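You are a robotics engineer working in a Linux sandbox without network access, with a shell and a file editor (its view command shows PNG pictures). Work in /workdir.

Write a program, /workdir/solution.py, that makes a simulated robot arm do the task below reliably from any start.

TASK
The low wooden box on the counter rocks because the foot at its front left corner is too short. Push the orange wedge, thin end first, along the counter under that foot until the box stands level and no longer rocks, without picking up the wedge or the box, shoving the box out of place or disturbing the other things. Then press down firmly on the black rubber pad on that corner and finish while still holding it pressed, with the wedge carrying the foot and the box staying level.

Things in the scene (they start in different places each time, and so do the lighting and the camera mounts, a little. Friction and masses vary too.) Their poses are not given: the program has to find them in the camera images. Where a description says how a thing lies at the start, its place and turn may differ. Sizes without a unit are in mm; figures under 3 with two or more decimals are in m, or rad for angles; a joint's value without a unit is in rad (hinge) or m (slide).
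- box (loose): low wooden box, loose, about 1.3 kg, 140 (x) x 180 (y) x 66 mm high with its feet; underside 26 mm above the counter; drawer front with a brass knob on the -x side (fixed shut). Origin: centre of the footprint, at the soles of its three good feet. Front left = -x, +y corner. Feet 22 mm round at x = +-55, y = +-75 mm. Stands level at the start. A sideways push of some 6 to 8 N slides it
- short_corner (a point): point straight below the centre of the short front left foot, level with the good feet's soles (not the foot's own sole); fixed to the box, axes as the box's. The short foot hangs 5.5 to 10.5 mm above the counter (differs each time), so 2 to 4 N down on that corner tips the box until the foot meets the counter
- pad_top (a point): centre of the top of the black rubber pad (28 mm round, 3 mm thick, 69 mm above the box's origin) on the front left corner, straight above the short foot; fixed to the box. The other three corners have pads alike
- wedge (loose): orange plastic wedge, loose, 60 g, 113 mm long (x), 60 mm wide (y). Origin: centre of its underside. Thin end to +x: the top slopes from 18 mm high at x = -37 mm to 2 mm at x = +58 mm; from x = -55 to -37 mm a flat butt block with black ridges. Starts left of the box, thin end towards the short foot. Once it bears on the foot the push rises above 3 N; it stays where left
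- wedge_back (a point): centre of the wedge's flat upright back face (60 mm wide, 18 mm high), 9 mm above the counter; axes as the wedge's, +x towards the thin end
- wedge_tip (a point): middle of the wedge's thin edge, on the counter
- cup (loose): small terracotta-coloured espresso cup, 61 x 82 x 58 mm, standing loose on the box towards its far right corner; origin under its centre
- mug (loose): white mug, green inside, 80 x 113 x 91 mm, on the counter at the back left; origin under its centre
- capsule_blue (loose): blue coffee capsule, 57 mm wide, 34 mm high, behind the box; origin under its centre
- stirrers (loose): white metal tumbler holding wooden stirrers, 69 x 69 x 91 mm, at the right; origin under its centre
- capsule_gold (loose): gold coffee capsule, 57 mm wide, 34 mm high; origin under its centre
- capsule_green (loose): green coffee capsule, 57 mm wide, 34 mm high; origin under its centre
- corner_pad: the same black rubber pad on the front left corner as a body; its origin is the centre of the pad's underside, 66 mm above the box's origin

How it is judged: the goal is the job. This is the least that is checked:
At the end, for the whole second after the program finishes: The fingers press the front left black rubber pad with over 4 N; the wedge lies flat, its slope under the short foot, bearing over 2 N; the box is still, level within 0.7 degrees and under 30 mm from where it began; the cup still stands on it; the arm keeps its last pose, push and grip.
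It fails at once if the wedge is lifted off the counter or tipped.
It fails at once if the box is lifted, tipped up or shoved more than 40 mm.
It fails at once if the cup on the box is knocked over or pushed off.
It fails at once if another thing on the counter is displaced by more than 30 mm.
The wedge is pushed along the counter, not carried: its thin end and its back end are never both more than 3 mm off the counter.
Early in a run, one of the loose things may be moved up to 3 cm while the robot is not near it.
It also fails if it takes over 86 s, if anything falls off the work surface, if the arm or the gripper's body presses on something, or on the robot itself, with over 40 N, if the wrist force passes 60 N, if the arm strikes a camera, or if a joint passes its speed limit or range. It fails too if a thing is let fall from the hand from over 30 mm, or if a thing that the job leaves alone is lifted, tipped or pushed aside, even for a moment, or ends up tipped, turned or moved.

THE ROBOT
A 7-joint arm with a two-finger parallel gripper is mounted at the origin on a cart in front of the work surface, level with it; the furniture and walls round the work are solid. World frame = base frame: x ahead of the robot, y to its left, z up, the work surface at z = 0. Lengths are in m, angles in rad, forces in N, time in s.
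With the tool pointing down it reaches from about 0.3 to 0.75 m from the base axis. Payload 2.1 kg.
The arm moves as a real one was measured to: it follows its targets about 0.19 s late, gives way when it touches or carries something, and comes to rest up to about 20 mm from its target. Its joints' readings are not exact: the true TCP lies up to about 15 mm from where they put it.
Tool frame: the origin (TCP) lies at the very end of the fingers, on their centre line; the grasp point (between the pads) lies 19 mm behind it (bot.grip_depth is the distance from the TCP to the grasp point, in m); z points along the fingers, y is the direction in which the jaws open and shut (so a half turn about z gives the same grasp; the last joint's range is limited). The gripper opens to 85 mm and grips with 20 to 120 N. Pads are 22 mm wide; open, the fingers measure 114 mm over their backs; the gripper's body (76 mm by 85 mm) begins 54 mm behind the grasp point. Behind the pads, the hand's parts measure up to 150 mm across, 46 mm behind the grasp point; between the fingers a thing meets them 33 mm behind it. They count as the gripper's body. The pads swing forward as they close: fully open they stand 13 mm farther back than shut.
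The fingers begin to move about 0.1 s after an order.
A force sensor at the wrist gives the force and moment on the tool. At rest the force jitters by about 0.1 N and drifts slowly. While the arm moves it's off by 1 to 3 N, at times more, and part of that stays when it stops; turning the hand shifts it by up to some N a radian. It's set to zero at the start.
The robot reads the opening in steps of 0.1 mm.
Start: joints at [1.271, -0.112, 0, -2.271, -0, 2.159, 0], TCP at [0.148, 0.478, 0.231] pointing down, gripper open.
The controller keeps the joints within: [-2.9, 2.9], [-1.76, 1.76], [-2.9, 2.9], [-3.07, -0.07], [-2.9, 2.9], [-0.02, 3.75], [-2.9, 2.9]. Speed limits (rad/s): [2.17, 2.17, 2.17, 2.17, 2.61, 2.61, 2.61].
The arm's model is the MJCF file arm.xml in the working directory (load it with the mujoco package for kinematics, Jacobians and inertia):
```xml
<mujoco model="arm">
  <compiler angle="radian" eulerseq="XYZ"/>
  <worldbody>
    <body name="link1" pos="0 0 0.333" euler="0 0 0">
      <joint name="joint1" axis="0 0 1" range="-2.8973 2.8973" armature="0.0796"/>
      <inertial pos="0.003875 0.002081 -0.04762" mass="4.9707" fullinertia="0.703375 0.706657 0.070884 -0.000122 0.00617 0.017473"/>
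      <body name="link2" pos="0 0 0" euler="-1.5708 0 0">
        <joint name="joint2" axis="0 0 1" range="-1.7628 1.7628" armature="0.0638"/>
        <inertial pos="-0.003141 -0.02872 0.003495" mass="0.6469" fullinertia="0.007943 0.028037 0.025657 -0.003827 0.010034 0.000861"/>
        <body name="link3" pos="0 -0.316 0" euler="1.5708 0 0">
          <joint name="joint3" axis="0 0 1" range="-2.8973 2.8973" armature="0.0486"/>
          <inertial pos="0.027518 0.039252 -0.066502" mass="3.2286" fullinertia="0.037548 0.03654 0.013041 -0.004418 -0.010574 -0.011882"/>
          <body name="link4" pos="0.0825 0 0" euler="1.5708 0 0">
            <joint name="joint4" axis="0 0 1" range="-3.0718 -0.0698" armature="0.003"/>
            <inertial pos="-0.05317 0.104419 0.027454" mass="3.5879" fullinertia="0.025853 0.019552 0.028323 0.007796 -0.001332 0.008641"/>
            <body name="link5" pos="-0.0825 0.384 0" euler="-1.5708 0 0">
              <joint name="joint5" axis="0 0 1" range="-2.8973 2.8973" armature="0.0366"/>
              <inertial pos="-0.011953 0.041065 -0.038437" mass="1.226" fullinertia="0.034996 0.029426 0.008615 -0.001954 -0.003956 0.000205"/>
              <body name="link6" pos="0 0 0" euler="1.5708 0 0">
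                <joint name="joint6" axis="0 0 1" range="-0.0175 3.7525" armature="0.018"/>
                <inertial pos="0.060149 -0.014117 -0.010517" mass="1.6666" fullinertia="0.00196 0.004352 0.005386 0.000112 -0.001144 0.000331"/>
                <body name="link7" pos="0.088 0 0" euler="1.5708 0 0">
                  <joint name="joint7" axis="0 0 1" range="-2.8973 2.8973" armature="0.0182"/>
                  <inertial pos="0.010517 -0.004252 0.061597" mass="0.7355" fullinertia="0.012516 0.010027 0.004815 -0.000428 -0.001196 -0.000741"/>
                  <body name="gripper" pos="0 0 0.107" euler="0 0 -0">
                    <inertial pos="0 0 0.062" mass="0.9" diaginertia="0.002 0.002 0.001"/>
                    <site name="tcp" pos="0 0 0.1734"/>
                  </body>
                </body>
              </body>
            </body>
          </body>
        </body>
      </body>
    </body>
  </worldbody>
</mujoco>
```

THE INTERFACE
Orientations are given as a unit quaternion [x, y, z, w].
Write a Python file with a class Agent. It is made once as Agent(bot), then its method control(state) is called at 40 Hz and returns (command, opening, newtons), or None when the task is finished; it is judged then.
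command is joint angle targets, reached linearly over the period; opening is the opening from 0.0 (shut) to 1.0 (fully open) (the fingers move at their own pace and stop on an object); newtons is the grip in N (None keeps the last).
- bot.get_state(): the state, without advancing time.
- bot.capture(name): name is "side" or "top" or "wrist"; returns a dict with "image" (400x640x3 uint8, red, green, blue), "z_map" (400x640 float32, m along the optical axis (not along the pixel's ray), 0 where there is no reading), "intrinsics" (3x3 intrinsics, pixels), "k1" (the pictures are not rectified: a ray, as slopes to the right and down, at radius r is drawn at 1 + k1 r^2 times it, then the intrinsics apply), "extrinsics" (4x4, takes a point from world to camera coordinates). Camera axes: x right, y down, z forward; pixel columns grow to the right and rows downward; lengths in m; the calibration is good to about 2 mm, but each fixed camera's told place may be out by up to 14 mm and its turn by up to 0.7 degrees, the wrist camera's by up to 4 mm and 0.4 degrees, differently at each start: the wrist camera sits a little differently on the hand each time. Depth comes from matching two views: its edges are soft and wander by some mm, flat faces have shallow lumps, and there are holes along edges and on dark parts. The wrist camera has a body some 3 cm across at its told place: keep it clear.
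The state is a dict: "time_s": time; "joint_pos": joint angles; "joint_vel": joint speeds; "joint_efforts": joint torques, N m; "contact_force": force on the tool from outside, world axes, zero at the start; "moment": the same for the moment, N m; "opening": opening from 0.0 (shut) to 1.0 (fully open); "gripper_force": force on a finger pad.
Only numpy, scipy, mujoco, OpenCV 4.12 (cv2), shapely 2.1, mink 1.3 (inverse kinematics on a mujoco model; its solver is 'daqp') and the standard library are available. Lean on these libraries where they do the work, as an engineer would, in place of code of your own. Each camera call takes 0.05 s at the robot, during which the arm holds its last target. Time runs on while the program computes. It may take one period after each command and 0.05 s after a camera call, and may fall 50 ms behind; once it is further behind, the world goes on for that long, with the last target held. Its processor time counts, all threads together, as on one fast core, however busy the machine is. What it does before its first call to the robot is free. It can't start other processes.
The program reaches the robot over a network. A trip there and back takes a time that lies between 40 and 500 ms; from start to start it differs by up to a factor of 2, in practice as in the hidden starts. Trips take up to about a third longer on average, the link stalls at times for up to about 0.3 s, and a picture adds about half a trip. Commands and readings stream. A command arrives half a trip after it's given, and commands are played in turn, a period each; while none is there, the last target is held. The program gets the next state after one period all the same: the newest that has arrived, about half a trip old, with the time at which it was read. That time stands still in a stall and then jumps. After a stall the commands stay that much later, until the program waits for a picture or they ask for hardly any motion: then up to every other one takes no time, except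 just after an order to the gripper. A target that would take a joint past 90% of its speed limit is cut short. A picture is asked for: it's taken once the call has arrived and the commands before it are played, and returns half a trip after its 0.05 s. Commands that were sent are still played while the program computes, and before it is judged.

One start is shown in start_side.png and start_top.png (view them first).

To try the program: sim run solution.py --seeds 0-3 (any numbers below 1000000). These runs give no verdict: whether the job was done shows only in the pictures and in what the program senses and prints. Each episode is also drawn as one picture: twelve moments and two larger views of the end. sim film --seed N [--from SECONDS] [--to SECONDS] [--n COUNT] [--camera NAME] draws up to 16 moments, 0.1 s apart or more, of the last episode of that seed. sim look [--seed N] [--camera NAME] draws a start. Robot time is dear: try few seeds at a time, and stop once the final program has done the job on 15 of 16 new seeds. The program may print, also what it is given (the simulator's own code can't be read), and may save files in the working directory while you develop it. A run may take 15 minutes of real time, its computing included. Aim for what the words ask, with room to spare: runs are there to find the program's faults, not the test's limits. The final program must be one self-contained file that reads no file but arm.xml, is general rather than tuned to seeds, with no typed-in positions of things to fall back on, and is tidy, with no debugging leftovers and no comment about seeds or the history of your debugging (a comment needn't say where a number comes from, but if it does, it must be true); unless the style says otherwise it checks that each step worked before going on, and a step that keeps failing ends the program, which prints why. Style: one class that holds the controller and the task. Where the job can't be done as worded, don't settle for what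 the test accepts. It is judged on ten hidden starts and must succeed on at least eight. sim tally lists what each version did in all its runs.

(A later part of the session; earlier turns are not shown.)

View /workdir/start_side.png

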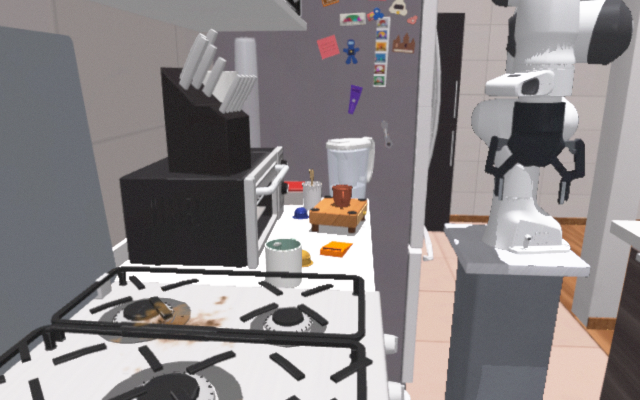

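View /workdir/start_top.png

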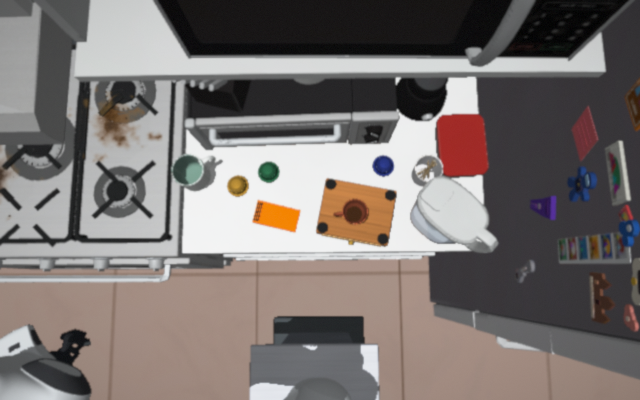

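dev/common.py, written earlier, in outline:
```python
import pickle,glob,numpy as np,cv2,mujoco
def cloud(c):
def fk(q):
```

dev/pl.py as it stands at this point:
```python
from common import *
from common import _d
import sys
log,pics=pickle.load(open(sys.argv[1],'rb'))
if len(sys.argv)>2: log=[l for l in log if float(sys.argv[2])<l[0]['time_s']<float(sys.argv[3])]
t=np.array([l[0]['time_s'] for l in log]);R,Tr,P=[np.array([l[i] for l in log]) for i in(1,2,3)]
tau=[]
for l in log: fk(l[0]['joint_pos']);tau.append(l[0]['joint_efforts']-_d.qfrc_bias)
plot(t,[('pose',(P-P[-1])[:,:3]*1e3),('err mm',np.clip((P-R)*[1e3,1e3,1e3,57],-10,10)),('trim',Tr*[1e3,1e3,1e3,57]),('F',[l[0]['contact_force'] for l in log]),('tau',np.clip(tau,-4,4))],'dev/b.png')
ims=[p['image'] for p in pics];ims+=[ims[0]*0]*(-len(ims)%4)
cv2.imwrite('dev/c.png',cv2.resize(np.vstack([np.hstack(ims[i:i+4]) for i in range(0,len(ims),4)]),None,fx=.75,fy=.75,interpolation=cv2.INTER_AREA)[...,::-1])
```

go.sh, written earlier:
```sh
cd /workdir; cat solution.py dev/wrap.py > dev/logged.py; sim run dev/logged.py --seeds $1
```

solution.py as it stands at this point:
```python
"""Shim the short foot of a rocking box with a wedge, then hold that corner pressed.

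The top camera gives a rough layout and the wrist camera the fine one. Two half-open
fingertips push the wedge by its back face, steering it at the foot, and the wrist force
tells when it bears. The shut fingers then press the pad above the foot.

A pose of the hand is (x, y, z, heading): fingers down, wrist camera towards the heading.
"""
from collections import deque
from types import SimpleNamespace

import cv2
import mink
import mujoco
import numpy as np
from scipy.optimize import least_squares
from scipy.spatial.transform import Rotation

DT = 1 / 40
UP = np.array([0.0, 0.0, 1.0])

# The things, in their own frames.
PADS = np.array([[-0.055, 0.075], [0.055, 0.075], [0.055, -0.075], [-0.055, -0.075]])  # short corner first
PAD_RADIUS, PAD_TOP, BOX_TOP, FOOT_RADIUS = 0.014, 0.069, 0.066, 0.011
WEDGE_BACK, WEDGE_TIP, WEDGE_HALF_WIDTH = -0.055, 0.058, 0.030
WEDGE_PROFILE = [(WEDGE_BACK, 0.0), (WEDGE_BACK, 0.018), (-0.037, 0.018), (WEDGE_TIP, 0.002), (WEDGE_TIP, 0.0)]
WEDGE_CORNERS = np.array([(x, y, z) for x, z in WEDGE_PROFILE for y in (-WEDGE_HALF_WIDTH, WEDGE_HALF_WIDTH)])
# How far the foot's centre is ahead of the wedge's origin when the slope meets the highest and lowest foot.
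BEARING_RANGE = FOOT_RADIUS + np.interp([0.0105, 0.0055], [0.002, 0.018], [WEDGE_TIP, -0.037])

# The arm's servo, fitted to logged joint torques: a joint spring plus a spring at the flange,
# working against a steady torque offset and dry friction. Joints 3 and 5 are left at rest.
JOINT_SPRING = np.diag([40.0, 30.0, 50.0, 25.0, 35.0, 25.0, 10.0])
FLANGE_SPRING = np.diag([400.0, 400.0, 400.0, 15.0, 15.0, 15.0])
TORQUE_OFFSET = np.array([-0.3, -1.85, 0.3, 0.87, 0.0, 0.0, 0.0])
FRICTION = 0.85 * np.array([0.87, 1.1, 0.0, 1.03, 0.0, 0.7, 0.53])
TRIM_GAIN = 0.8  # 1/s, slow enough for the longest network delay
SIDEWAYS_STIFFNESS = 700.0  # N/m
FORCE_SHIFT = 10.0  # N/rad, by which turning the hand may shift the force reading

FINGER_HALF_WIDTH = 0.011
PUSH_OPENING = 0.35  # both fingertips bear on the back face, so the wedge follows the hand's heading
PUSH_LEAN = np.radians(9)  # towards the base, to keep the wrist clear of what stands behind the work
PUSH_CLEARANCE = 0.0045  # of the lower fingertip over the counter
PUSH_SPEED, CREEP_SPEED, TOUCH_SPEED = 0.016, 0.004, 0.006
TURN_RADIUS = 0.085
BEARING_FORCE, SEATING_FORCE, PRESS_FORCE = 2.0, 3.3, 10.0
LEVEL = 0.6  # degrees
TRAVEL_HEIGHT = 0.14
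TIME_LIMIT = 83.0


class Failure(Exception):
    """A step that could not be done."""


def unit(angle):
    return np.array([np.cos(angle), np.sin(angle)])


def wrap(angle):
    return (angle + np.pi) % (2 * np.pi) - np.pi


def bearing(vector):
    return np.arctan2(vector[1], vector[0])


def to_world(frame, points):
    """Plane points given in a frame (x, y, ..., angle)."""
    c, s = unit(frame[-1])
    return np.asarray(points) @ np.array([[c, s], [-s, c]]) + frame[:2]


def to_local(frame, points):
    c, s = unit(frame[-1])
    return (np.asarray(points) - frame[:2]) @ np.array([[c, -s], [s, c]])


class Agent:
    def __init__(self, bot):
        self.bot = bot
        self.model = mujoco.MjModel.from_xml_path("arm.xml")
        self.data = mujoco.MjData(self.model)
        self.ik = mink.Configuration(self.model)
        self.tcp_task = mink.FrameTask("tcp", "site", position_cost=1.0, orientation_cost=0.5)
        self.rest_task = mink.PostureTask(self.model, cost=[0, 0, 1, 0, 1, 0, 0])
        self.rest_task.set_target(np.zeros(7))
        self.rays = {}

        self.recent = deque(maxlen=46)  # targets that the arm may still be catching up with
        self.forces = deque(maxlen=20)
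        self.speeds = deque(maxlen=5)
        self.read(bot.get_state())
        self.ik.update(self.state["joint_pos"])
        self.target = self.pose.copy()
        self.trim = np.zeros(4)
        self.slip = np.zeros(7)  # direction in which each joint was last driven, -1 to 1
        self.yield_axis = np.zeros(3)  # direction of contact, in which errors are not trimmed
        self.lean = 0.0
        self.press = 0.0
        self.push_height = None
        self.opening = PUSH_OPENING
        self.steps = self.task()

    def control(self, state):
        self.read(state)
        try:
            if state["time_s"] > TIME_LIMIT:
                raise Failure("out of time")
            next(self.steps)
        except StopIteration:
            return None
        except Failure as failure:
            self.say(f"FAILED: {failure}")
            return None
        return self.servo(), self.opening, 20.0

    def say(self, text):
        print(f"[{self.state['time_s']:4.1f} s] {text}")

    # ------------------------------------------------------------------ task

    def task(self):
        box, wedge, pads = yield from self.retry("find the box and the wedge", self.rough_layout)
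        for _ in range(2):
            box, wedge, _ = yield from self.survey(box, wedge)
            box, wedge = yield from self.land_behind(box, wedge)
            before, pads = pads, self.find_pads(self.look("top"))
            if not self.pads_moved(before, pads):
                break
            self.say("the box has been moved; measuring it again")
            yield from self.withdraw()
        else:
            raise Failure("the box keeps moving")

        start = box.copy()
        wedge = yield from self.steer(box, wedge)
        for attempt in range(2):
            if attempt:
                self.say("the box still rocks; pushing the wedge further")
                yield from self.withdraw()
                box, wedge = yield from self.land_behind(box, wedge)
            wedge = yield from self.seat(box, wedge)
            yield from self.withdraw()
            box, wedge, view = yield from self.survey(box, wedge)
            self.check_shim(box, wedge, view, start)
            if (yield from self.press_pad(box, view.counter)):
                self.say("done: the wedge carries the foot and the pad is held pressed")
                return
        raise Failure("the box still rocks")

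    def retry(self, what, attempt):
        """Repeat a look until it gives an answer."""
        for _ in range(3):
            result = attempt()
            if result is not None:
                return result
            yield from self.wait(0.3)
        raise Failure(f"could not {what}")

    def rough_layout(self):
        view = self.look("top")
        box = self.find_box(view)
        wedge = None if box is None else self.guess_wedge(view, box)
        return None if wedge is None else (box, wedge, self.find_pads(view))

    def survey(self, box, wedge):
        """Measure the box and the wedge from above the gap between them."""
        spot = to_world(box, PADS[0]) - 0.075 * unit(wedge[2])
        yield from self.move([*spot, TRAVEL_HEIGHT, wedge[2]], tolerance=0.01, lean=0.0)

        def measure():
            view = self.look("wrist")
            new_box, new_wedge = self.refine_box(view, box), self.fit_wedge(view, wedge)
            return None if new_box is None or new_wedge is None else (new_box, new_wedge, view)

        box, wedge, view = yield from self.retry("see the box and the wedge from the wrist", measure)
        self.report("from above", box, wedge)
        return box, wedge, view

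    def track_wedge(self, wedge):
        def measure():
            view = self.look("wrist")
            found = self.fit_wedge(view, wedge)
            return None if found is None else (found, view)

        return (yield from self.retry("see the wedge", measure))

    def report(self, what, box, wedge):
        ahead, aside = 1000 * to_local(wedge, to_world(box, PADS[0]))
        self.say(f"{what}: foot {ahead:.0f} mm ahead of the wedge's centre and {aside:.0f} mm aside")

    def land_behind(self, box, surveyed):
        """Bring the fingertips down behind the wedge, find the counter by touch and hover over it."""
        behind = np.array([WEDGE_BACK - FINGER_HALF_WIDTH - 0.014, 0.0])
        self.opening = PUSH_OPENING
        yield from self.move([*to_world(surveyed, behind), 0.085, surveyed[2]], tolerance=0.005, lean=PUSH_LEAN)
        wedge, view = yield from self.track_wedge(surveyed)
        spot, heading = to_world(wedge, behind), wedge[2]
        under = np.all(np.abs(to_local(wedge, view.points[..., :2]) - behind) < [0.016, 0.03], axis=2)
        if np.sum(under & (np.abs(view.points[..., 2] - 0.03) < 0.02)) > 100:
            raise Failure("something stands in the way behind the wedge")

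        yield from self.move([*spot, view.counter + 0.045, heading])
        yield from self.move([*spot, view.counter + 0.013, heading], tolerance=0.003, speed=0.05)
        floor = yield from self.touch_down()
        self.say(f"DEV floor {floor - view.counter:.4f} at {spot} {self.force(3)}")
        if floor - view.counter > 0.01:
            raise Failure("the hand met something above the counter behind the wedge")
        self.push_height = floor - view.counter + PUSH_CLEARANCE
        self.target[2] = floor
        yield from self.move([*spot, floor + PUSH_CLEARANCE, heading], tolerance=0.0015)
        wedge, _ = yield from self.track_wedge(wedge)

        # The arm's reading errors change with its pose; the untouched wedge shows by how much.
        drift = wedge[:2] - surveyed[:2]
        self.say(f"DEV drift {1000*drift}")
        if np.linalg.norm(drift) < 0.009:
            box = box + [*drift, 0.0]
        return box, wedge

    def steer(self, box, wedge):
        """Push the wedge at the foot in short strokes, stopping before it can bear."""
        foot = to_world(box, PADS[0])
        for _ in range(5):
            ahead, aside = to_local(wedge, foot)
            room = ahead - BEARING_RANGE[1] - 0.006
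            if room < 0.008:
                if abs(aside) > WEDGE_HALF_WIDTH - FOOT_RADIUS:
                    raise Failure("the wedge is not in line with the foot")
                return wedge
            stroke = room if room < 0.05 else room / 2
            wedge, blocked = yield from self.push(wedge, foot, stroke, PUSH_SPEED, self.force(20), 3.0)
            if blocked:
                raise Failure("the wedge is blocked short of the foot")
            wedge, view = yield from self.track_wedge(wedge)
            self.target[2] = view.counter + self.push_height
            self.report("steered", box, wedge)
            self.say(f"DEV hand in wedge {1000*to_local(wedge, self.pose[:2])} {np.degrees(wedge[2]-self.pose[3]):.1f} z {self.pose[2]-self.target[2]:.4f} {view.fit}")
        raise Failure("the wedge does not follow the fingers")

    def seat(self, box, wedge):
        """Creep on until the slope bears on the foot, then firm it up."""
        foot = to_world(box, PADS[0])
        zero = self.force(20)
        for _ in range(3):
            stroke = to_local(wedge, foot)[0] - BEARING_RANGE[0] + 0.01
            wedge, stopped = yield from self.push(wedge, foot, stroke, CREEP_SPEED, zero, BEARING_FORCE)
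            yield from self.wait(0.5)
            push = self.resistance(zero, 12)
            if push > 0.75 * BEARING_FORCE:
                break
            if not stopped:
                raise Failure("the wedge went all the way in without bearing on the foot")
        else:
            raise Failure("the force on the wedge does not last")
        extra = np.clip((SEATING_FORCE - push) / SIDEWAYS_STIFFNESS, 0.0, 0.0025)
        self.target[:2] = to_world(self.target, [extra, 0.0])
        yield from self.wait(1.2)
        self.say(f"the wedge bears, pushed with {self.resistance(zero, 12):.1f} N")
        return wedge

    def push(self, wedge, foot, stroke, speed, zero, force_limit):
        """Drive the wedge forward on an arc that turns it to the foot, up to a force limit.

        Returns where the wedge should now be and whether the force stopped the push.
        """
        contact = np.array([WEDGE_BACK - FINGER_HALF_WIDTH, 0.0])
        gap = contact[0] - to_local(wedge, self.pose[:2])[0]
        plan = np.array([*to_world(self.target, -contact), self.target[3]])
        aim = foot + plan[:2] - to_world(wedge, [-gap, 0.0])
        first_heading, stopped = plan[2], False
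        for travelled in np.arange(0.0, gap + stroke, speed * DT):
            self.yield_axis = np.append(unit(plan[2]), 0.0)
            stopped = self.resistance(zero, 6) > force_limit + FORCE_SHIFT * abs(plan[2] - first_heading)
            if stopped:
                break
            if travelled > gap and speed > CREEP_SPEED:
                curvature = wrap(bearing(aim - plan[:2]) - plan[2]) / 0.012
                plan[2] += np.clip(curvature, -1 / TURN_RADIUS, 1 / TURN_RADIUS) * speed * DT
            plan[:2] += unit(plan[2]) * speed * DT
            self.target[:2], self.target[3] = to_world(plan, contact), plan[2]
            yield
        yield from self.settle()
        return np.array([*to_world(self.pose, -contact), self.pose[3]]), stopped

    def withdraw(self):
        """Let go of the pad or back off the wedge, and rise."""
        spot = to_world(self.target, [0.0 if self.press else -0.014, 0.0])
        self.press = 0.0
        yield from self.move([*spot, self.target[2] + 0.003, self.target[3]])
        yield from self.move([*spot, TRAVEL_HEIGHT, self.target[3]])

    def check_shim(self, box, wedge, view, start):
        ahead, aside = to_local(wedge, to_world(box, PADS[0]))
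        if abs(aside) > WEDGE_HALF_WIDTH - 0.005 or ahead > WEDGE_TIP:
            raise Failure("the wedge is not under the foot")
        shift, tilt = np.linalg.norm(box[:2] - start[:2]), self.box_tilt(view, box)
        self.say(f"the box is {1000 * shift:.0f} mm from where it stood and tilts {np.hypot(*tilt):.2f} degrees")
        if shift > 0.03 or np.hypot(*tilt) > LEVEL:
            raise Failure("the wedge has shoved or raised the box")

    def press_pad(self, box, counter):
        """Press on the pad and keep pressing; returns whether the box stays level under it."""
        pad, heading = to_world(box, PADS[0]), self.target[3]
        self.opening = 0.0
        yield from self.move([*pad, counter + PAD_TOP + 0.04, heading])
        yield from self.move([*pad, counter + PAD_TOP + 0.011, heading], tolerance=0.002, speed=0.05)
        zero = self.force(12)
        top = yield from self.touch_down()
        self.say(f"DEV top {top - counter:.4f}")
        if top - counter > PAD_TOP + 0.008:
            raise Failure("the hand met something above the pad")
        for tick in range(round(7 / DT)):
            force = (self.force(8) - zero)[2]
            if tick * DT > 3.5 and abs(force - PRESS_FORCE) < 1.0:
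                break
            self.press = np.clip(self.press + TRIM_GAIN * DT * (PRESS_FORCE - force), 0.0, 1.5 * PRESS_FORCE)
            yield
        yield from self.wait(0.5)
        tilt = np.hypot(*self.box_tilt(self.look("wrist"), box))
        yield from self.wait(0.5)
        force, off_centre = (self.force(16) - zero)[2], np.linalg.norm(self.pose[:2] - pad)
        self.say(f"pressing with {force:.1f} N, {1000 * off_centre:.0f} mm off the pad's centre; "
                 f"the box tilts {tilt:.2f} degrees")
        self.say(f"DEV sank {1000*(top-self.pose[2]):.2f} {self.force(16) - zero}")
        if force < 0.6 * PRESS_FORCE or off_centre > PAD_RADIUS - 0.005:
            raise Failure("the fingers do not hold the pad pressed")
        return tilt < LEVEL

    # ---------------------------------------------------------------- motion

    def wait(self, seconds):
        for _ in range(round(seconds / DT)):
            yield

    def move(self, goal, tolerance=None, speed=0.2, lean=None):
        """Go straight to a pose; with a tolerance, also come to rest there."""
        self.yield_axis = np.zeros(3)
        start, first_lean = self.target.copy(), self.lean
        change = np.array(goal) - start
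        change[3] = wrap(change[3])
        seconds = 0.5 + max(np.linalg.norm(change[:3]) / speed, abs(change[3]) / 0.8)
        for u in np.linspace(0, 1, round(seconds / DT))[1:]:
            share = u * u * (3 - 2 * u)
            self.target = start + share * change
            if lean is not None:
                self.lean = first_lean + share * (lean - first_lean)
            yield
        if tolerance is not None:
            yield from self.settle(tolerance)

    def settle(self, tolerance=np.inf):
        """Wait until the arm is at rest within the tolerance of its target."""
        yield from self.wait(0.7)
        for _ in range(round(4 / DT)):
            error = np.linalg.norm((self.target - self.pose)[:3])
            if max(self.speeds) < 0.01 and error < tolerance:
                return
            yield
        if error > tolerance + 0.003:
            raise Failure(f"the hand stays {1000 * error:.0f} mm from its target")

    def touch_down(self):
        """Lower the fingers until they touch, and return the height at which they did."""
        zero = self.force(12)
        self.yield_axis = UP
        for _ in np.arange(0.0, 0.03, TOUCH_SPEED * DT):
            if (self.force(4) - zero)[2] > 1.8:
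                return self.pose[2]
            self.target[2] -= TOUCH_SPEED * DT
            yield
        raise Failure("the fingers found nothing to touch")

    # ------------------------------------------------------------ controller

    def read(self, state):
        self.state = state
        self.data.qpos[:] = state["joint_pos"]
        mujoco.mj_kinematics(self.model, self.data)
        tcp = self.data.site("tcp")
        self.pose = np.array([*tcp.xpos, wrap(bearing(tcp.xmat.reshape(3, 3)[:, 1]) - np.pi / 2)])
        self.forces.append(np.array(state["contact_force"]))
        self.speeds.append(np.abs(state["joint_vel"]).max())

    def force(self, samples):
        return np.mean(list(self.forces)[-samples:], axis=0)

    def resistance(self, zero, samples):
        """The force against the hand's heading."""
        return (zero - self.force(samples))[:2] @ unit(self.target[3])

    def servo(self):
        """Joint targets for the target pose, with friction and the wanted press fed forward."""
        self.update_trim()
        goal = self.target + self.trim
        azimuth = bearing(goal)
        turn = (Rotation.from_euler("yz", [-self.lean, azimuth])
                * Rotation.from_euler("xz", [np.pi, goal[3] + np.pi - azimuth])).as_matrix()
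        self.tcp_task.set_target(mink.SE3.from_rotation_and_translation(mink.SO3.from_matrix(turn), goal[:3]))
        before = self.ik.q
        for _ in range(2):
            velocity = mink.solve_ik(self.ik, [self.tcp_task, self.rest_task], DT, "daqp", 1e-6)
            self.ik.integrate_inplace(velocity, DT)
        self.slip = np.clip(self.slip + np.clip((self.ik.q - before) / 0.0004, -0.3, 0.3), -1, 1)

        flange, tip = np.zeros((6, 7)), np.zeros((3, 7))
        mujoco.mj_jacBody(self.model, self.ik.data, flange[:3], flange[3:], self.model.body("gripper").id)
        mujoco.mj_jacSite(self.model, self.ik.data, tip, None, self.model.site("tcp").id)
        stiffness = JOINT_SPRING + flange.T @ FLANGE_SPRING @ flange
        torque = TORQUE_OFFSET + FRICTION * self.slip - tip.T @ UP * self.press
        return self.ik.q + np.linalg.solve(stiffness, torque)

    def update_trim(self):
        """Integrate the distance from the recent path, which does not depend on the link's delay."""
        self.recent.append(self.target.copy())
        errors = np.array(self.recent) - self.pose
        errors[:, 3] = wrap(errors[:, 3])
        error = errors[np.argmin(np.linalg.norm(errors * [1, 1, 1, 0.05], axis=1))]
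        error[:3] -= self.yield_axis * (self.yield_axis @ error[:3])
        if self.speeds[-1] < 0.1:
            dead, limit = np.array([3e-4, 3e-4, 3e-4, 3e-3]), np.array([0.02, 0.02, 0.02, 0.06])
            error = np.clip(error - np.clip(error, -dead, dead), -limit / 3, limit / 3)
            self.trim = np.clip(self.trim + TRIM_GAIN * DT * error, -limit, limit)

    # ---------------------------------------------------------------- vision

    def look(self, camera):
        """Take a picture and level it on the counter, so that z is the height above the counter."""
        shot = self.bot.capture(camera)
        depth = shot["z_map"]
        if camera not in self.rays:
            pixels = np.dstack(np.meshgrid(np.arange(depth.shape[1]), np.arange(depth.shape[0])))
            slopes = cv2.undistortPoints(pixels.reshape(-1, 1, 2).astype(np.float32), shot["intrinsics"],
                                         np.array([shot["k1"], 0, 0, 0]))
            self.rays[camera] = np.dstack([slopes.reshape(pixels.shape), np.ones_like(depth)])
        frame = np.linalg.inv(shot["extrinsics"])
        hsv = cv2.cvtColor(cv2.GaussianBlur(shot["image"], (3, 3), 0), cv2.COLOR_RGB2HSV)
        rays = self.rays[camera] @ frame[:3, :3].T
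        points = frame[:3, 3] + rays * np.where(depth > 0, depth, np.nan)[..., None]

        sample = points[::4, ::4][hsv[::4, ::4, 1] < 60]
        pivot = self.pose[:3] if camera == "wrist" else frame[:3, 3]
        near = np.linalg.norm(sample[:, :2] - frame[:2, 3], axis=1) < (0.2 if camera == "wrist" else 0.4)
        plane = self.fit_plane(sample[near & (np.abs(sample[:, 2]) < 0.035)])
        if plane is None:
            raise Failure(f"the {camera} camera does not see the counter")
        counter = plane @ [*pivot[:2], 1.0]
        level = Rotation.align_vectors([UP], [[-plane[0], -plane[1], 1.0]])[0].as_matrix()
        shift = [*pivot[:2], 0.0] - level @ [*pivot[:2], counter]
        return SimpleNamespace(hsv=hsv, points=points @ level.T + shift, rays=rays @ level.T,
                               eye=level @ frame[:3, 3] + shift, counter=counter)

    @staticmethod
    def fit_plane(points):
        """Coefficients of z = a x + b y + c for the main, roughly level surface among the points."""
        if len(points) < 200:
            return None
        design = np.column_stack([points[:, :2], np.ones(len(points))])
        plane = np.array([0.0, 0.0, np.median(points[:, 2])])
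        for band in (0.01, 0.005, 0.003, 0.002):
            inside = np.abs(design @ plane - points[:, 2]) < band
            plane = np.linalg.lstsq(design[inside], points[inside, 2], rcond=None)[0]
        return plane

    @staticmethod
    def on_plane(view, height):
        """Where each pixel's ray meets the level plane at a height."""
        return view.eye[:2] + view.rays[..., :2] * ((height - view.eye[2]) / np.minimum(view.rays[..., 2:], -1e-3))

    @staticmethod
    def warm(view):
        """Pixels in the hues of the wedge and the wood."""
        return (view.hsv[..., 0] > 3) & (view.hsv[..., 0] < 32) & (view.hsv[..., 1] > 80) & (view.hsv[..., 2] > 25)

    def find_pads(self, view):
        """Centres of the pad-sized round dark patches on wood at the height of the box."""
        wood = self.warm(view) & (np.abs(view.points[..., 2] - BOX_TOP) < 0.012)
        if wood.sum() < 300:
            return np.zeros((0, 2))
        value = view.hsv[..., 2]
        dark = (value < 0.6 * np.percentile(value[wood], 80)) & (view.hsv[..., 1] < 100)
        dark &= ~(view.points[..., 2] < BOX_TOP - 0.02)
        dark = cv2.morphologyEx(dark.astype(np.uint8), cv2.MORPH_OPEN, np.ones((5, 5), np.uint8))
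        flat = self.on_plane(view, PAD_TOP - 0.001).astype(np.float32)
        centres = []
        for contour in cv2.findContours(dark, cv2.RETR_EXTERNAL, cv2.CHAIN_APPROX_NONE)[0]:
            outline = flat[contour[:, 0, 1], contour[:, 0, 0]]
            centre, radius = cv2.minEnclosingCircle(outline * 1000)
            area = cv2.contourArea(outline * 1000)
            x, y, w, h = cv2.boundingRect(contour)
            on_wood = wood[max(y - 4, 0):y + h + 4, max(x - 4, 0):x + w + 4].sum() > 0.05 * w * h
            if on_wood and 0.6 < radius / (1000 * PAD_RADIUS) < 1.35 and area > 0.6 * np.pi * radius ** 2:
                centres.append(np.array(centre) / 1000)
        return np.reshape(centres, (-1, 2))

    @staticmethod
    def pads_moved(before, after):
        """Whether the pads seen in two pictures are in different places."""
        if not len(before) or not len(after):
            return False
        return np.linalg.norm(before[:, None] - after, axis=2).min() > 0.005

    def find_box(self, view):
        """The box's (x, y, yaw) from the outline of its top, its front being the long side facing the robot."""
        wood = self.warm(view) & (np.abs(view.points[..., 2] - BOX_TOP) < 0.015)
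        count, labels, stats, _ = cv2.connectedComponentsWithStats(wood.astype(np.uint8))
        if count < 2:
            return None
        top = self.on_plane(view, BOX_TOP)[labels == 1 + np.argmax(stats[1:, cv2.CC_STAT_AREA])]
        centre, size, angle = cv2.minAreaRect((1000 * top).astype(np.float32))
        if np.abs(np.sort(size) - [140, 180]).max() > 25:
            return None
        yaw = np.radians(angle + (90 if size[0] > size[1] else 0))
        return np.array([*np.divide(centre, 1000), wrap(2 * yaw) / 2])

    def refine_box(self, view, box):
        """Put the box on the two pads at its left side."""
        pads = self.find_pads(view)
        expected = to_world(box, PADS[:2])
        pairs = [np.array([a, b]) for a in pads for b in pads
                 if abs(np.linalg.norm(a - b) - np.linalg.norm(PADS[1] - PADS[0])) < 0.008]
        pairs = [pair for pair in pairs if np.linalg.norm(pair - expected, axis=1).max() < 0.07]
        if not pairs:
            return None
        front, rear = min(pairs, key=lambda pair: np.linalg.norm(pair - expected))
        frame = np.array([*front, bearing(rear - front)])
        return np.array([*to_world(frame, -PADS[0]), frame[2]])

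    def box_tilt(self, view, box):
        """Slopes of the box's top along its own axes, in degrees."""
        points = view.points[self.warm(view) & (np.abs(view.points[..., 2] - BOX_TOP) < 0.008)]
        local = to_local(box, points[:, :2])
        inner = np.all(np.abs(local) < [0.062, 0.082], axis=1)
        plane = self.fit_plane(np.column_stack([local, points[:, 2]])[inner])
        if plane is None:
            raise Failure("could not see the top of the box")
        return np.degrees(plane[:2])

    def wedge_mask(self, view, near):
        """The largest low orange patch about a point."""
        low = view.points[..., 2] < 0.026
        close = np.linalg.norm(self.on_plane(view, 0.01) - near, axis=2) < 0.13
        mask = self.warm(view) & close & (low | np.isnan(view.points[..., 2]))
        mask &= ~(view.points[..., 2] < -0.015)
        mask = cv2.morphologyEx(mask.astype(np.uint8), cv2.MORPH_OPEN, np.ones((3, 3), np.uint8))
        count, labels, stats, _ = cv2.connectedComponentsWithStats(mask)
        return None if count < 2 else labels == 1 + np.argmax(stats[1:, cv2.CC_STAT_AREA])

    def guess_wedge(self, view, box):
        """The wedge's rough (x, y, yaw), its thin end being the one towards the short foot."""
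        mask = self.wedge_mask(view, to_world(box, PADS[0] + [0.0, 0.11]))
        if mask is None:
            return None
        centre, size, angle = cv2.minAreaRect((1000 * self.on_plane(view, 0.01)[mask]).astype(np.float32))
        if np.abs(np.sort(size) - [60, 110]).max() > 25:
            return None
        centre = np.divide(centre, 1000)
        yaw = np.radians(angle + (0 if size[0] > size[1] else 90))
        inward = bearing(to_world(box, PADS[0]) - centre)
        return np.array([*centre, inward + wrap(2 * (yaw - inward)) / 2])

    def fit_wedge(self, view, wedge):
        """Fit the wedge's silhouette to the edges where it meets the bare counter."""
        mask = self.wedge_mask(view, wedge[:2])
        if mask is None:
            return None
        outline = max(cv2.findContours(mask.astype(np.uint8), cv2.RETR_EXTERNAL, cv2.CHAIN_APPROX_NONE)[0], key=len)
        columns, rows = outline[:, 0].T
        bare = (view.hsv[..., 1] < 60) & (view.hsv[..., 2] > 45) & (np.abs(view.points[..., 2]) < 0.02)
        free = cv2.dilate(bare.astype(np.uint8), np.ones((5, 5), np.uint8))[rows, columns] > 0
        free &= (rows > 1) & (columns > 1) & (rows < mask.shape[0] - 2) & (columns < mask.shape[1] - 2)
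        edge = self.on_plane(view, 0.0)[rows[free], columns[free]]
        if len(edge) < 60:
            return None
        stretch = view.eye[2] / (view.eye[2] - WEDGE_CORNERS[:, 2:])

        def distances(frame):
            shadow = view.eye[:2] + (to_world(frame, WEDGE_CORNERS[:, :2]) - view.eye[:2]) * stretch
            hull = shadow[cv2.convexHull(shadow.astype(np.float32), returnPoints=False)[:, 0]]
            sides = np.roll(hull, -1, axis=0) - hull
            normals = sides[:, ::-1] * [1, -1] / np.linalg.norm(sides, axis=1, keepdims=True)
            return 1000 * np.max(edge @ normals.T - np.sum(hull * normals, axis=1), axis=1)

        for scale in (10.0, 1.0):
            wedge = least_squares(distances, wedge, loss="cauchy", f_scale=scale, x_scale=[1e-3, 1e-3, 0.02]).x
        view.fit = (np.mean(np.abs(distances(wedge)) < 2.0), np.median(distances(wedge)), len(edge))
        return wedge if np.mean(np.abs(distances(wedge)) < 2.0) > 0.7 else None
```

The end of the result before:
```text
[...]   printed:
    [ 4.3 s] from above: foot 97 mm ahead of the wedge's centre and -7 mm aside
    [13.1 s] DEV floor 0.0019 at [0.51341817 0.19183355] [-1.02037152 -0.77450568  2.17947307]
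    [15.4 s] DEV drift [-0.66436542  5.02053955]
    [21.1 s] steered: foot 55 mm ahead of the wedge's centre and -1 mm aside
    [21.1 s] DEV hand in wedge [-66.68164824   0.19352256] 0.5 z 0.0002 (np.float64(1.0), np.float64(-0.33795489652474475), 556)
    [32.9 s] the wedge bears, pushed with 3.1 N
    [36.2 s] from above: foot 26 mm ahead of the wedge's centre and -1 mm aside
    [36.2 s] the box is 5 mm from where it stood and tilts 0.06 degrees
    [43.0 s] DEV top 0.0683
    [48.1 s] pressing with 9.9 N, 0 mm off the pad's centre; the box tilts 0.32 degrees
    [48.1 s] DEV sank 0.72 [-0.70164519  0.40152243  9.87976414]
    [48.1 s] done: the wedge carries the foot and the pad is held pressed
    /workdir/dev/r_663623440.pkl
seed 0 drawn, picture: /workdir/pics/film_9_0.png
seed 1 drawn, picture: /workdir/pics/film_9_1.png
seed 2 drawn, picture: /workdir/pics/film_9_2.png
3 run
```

```bash
cd /workdir; cat > dev/t2.py <<'E'
from common import *
import sys; sys.path.insert(0,'/workdir')
from solution import *
class Bot:
    def get_state(s): return s.st
    def capture(s,n): return s.c
b=Bot();ims=[]
for f in sys.argv[1:]:
    log,pics=pickle.load(open(f,'rb'));b.st=log[0][0];b.c=pics[0];a=Agent(b);box,w,p0=a.rough_layout();print(f,len(p0))
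    for p in pics[1:]:
        b.c=p;a.read(p['state']);v=a.look(p['name'])
        if p['name']=='top': print(' top pads',np.linalg.norm(p0[:,None]-a.find_pads(v),axis=2).min(0));continue
        nb=a.refine_box(v,box);box=box if nb is None else nb
        if nb is not None or p is pics[-1]:
            P=v.points[a.warm(v)&(np.abs(v.points[...,2]-.066)<.008)];L=to_local(box,P[:,:2]);k=np.all(np.abs(L)<[.062,.082],axis=1);pl=a.fit_plane(np.c_[L,P[:,2]][k])
            print(' ',box,a.box_tilt(v,box),1e3*(np.c_[PADS,np.ones(4)]@pl))
    ims.append(np.uint8(255*(cv2.resize(pics[-1]['image'][200:320,250:390],None,fx=3,fy=3,interpolation=cv2.INTER_CUBIC)/255)**.5))
ims+=[ims[0]*0]*(-len(ims)%4)
cv2.imwrite('dev/a.png',np.vstack([np.hstack(ims[i:i+4]) for i in range(0,len(ims),4)])[...,::-1])
E
python dev/t2.py dev/r_671275143.pkl dev/r_659684468.pkl dev/r_663623440.pkl; python dev/pl.py dev/r_663623440.pkl 10 50
```

View /workdir/dev/a.png

View /workdir/dev/b.png

```text
dev/r_671275143.pkl 4
  [ 0.4924 -0.0853 -0.2753] [ 0.0088 -0.0792] [65.8648 65.8816 66.089  66.0722]
 top pads [0.0012 0.0001 0.     0.     0.6436]
  [ 0.493  -0.0856 -0.2724] [-0.031  -0.0218] [65.8783 65.8189 65.8761 65.9355]
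  [ 0.493  -0.0856 -0.2724] [ 0.2199 -0.1786] [65.3546 65.7768 66.2445 65.8223]
dev/r_659684468.pkl 4
  [ 0.4861 -0.0647 -0.0209] [-0.0286  0.0434] [66.0491 65.9942 65.8806 65.9355]
 top pads [0.0002 0.0002 0.0002 0.0002]
  [ 0.4859 -0.0654 -0.0165] [-0.0036  0.0416] [65.9215 65.9146 65.8058 65.8127]
  [ 0.4859 -0.0654 -0.0165] [ 0.191  -0.2075] [65.4301 65.7968 66.3401 65.9734]
dev/r_663623440.pkl 4
  [ 0.4845 -0.065  -0.2621] [0.0068 0.0173] [65.7866 65.7997 65.7543 65.7413]
 top pads [0.0001 0.0023 0.0001 0.0001]
  [ 0.4847 -0.0649 -0.2601] [ 0.0272 -0.048 ] [65.8202 65.8725 65.9982 65.9459]
  [ 0.4847 -0.0649 -0.2601] [ 0.2411 -0.213 ] [65.3994 65.8623 66.4201 65.9572]
```

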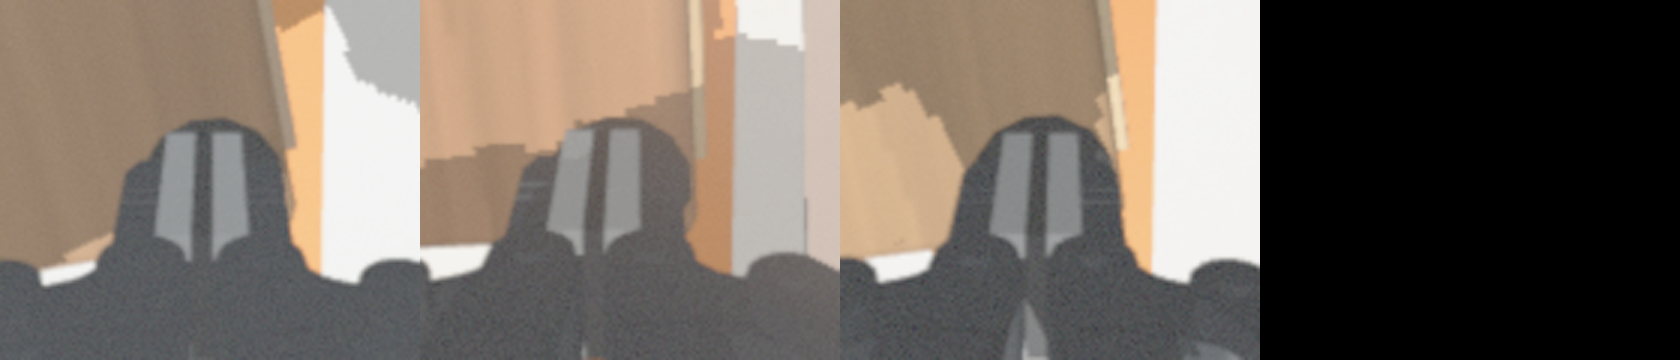

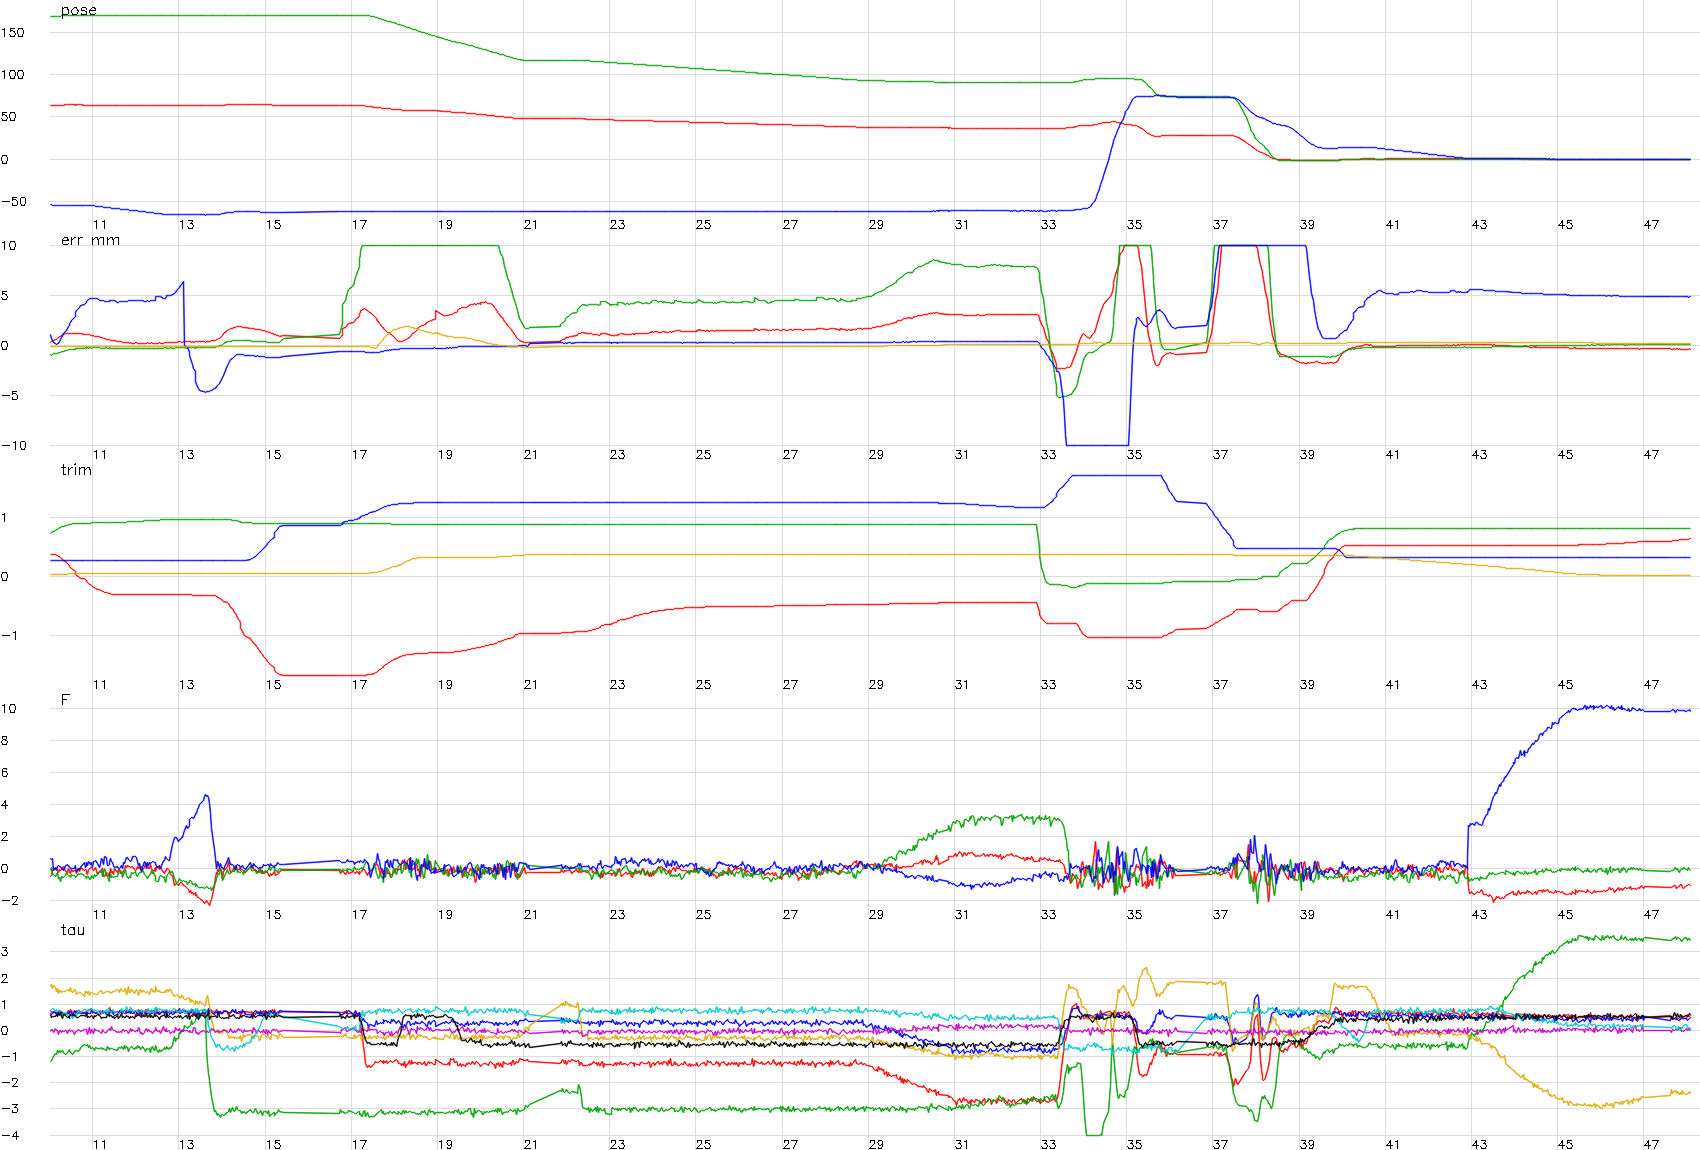

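```bash
cd /workdir; python - <<'E'
s=open('solution.py').read()
def rep(a,b):
    global s
    assert s.count(a)==1,a
    s=s.replace(a,b)
rep("2.0, 3.3, 10.0","2.0, 4.0, 9.0")
rep("0.0, 0.0025)","0.0, 0.0035)")
rep("""            box, wedge, _ = yield from self.survey(box, wedge)
            box, wedge = yield from self.land_behind(box, wedge)
            before, pads = pads, self.find_pads(self.look("top"))
""","""            start, wedge, _ = yield from self.survey(box, wedge)
            box, wedge = yield from self.land_behind(start, wedge)
            before, pads = pads, self.find_pads(self.look("top"), box)
""")
rep("        start = box.copy()\n","")
rep("(box, wedge, self.find_pads(view))","(box, wedge, self.find_pads(view, box))")
rep("pads = self.find_pads(view)","pads = self.find_pads(view, box)")
rep("def find_pads(self, view):","def find_pads(self, view, box):")
rep('patches on wood at the height of the box."""','patches on wood, about where the box\'s top is expected."""')
rep("        return np.reshape(centres, (-1, 2))\n","        centres = np.reshape(centres, (-1, 2))\n        return centres[np.linalg.norm(centres - box[:2], axis=1) < 0.17]\n")
open('solution.py','w').write(s)
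E
bash dev/go.sh 3-8 | grep -v "hand in wedge"
```

```text
seed 3: ran (47.09 s, 0.14 s of it while the program computed)
  peaks (forces smoothed over 0.04 s; joint_speed as a share of its limit): {'wrist_N': 9.07, 'joint_speed': 0.27}
  printed:
    [ 4.2 s] from above: foot 107 mm ahead of the wedge's centre and -13 mm aside
    [13.4 s] DEV floor -0.0000 at [0.48477209 0.22041958] [-1.17208273 -0.39440233  1.85706265]
    [15.8 s] DEV drift [-1.44585156  4.6257653 ]
    [20.4 s] steered: foot 79 mm ahead of the wedge's centre and -4 mm aside
    [23.5 s] steered: foot 51 mm ahead of the wedge's centre and -0 mm aside
    [30.5 s] the wedge bears, pushed with 3.5 N
    [33.7 s] from above: foot 40 mm ahead of the wedge's centre and -1 mm aside
    [33.7 s] the box is 0 mm from where it stood and tilts 0.04 degrees
    [40.3 s] DEV top 0.0659
    [45.4 s] pressing with 8.9 N, 0 mm off the pad's centre; the box tilts 0.20 degrees
    [45.4 s] DEV sank 0.60 [-1.2938937   0.20799904  8.87559339]
    [45.4 s] done: the wedge carries the foot and the pad is held pressed
    /workdir/dev/r_778727443.pkl
seed 4: ran (48.53 s, 0.24 s of it while the program computed)
  peaks (forces smoothed over 0.04 s; joint_speed as a share of its limit): {'wrist_N': 8.88, 'joint_speed': 0.29}
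  printed:
    [ 4.2 s] from above: foot 121 mm ahead of the wedge's centre and -17 mm aside
    [12.4 s] DEV floor 0.0054 at [0.49117658 0.18455987] [-0.26411594 -0.82930355  1.33889422]
    [14.5 s] DEV drift [0.03010215 3.85855459]
    [19.2 s] steered: foot 86 mm ahead of the wedge's centre and -4 mm aside
    [22.7 s] steered: foot 51 mm ahead of the wedge's centre and -1 mm aside
    [32.9 s] the wedge bears, pushed with 3.5 N
    [36.2 s] from above: foot 25 mm ahead of the wedge's centre and -2 mm aside
    [36.2 s] the box is 1 mm from where it stood and tilts 0.06 degrees
    [41.9 s] DEV top 0.0716
    [46.9 s] pressing with 8.9 N, 0 mm off the pad's centre; the box tilts 0.31 degrees
    [46.9 s] DEV sank 0.58 [-0.9432978   0.07068942  8.86803451]
    [46.9 s] done: the wedge carries the foot and the pad is held pressed
    /workdir/dev/r_781538427.pkl
seed 5: ran (42.99 s, 0.21 s of it while the program computed)
  peaks (forces smoothed over 0.04 s; joint_speed as a share of its limit): {'wrist_N': 8.93, 'joint_speed': 0.29}
  printed:
    [ 4.6 s] from above: foot 105 mm ahead of the wedge's centre and 9 mm aside
    [12.6 s] DEV floor 0.0036 at [0.50065208 0.13620627] [-1.63676033 -0.69751592  1.6763708 ]
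    [14.3 s] DEV drift [-0.2130857   4.85001773]
    [18.5 s] steered: foot 75 mm ahead of the wedge's centre and 1 mm aside
    [21.4 s] steered: foot 48 mm ahead of the wedge's centre and 0 mm aside
    [27.1 s] the wedge bears, pushed with 3.5 N
    [30.5 s] from above: foot 41 mm ahead of the wedge's centre and -0 mm aside
    [30.5 s] the box is 1 mm from where it stood and tilts 0.08 degrees
    [36.4 s] DEV top 0.0693
    [41.4 s] pressing with 9.2 N, 0 mm off the pad's centre; the box tilts 0.30 degrees
    [41.4 s] DEV sank 0.63 [-1.00805432  0.51390573  9.17479847]
    [41.4 s] done: the wedge carries the foot and the pad is held pressed
    /workdir/dev/r_773612116.pkl
seed 6: ran (52.81 s, 0.12 s of it while the program computed)
  peaks (forces smoothed over 0.04 s; joint_speed as a share of its limit): {'wrist_N': 9.13, 'joint_speed': 0.28}
  printed:
    [ 4.3 s] from above: foot 117 mm ahead of the wedge's centre and -18 mm aside
    [13.1 s] DEV floor 0.0000 at [0.48764546 0.19970529] [-1.28678464  0.1236848   2.22354278]
    [15.3 s] DEV drift [-1.40906194  3.71394175]
    [19.9 s] steered: foot 84 mm ahead of the wedge's centre and -4 mm aside
    [23.5 s] steered: foot 51 mm ahead of the wedge's centre and -1 mm aside
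    [36.3 s] the wedge bears, pushed with 3.5 N
    [39.5 s] from above: foot 15 mm ahead of the wedge's centre and -1 mm aside
    [39.5 s] the box is 0 mm from where it stood and tilts 0.05 degrees
    [46.2 s] DEV top 0.0661
    [51.2 s] pressing with 9.0 N, 0 mm off the pad's centre; the box tilts 0.12 degrees
    [51.2 s] DEV sank 0.24 [-2.07605627  0.41975561  9.00687116]
    [51.2 s] done: the wedge carries the foot and the pad is held pressed
    /workdir/dev/r_791697575.pkl
seed 7: ran (47.87 s, 0.15 s of it while the program computed)
  peaks (forces smoothed over 0.04 s; joint_speed as a share of its limit): {'wrist_N': 9.28, 'joint_speed': 0.26}
  printed:
    [ 4.4 s] from above: foot 88 mm ahead of the wedge's centre and -25 mm aside
    [13.5 s] DEV floor 0.0006 at [0.50117126 0.21168831] [-1.28020126 -0.1397847   2.15926164]
    [15.9 s] DEV drift [-0.85526316  3.45582144]
    [21.0 s] steered: foot 55 mm ahead of the wedge's centre and -5 mm aside
    [30.8 s] the wedge bears, pushed with 3.0 N
    [34.0 s] from above: foot 34 mm ahead of the wedge's centre and -5 mm aside
    [34.0 s] the box is 1 mm from where it stood and tilts 0.04 degrees
    [41.0 s] DEV top 0.0668
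    [46.0 s] pressing with 8.8 N, 0 mm off the pad's centre; the box tilts 0.21 degrees
    [46.0 s] DEV sank 0.64 [-1.41149445 -0.07119238  8.80987484]
    [46.0 s] done: the wedge carries the foot and the pad is held pressed
    /workdir/dev/r_854610047.pkl
seed 8: ran (50.18 s, 0.19 s of it while the program computed)
  peaks (forces smoothed over 0.04 s; joint_speed as a share of its limit): {'wrist_N': 8.84, 'joint_speed': 0.25}
  printed:
    [ 3.8 s] from above: foot 106 mm ahead of the wedge's centre and 7 mm aside
    [12.4 s] DEV floor 0.0007 at [0.45586781 0.29551139] [-0.29865431 -0.9888841   0.71357658]
    [14.6 s] DEV drift [-1.63109644  4.38670705]
    [18.8 s] steered: foot 78 mm ahead of the wedge's centre and 0 mm aside
    [21.9 s] steered: foot 51 mm ahead of the wedge's centre and -0 mm aside
    [34.1 s] the wedge bears, pushed with 3.1 N
    [37.2 s] from above: foot 18 mm ahead of the wedge's centre and -0 mm aside
    [37.2 s] the box is 1 mm from where it stood and tilts 0.02 degrees
    [43.4 s] DEV top 0.0673
    [48.6 s] pressing with 8.8 N, 0 mm off the pad's centre; the box tilts 0.28 degrees
    [48.6 s] DEV sank 0.62 [-1.24031144  0.55079409  8.80643588]
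    [48.6 s] done: the wedge carries the foot and the pad is held pressed
    /workdir/dev/r_864590328.pkl
seed 3 drawn, picture: /workdir/pics/film_15_3.png
seed 4 drawn, picture: /workdir/pics/film_15_4.png
seed 5 drawn, picture: /workdir/pics/film_15_5.png
seed 6 drawn, picture: /workdir/pics/film_15_6.png
seed 7 drawn, picture: /workdir/pics/film_15_7.png
seed 8 drawn, picture: /workdir/pics/film_15_8.png
6 run
```

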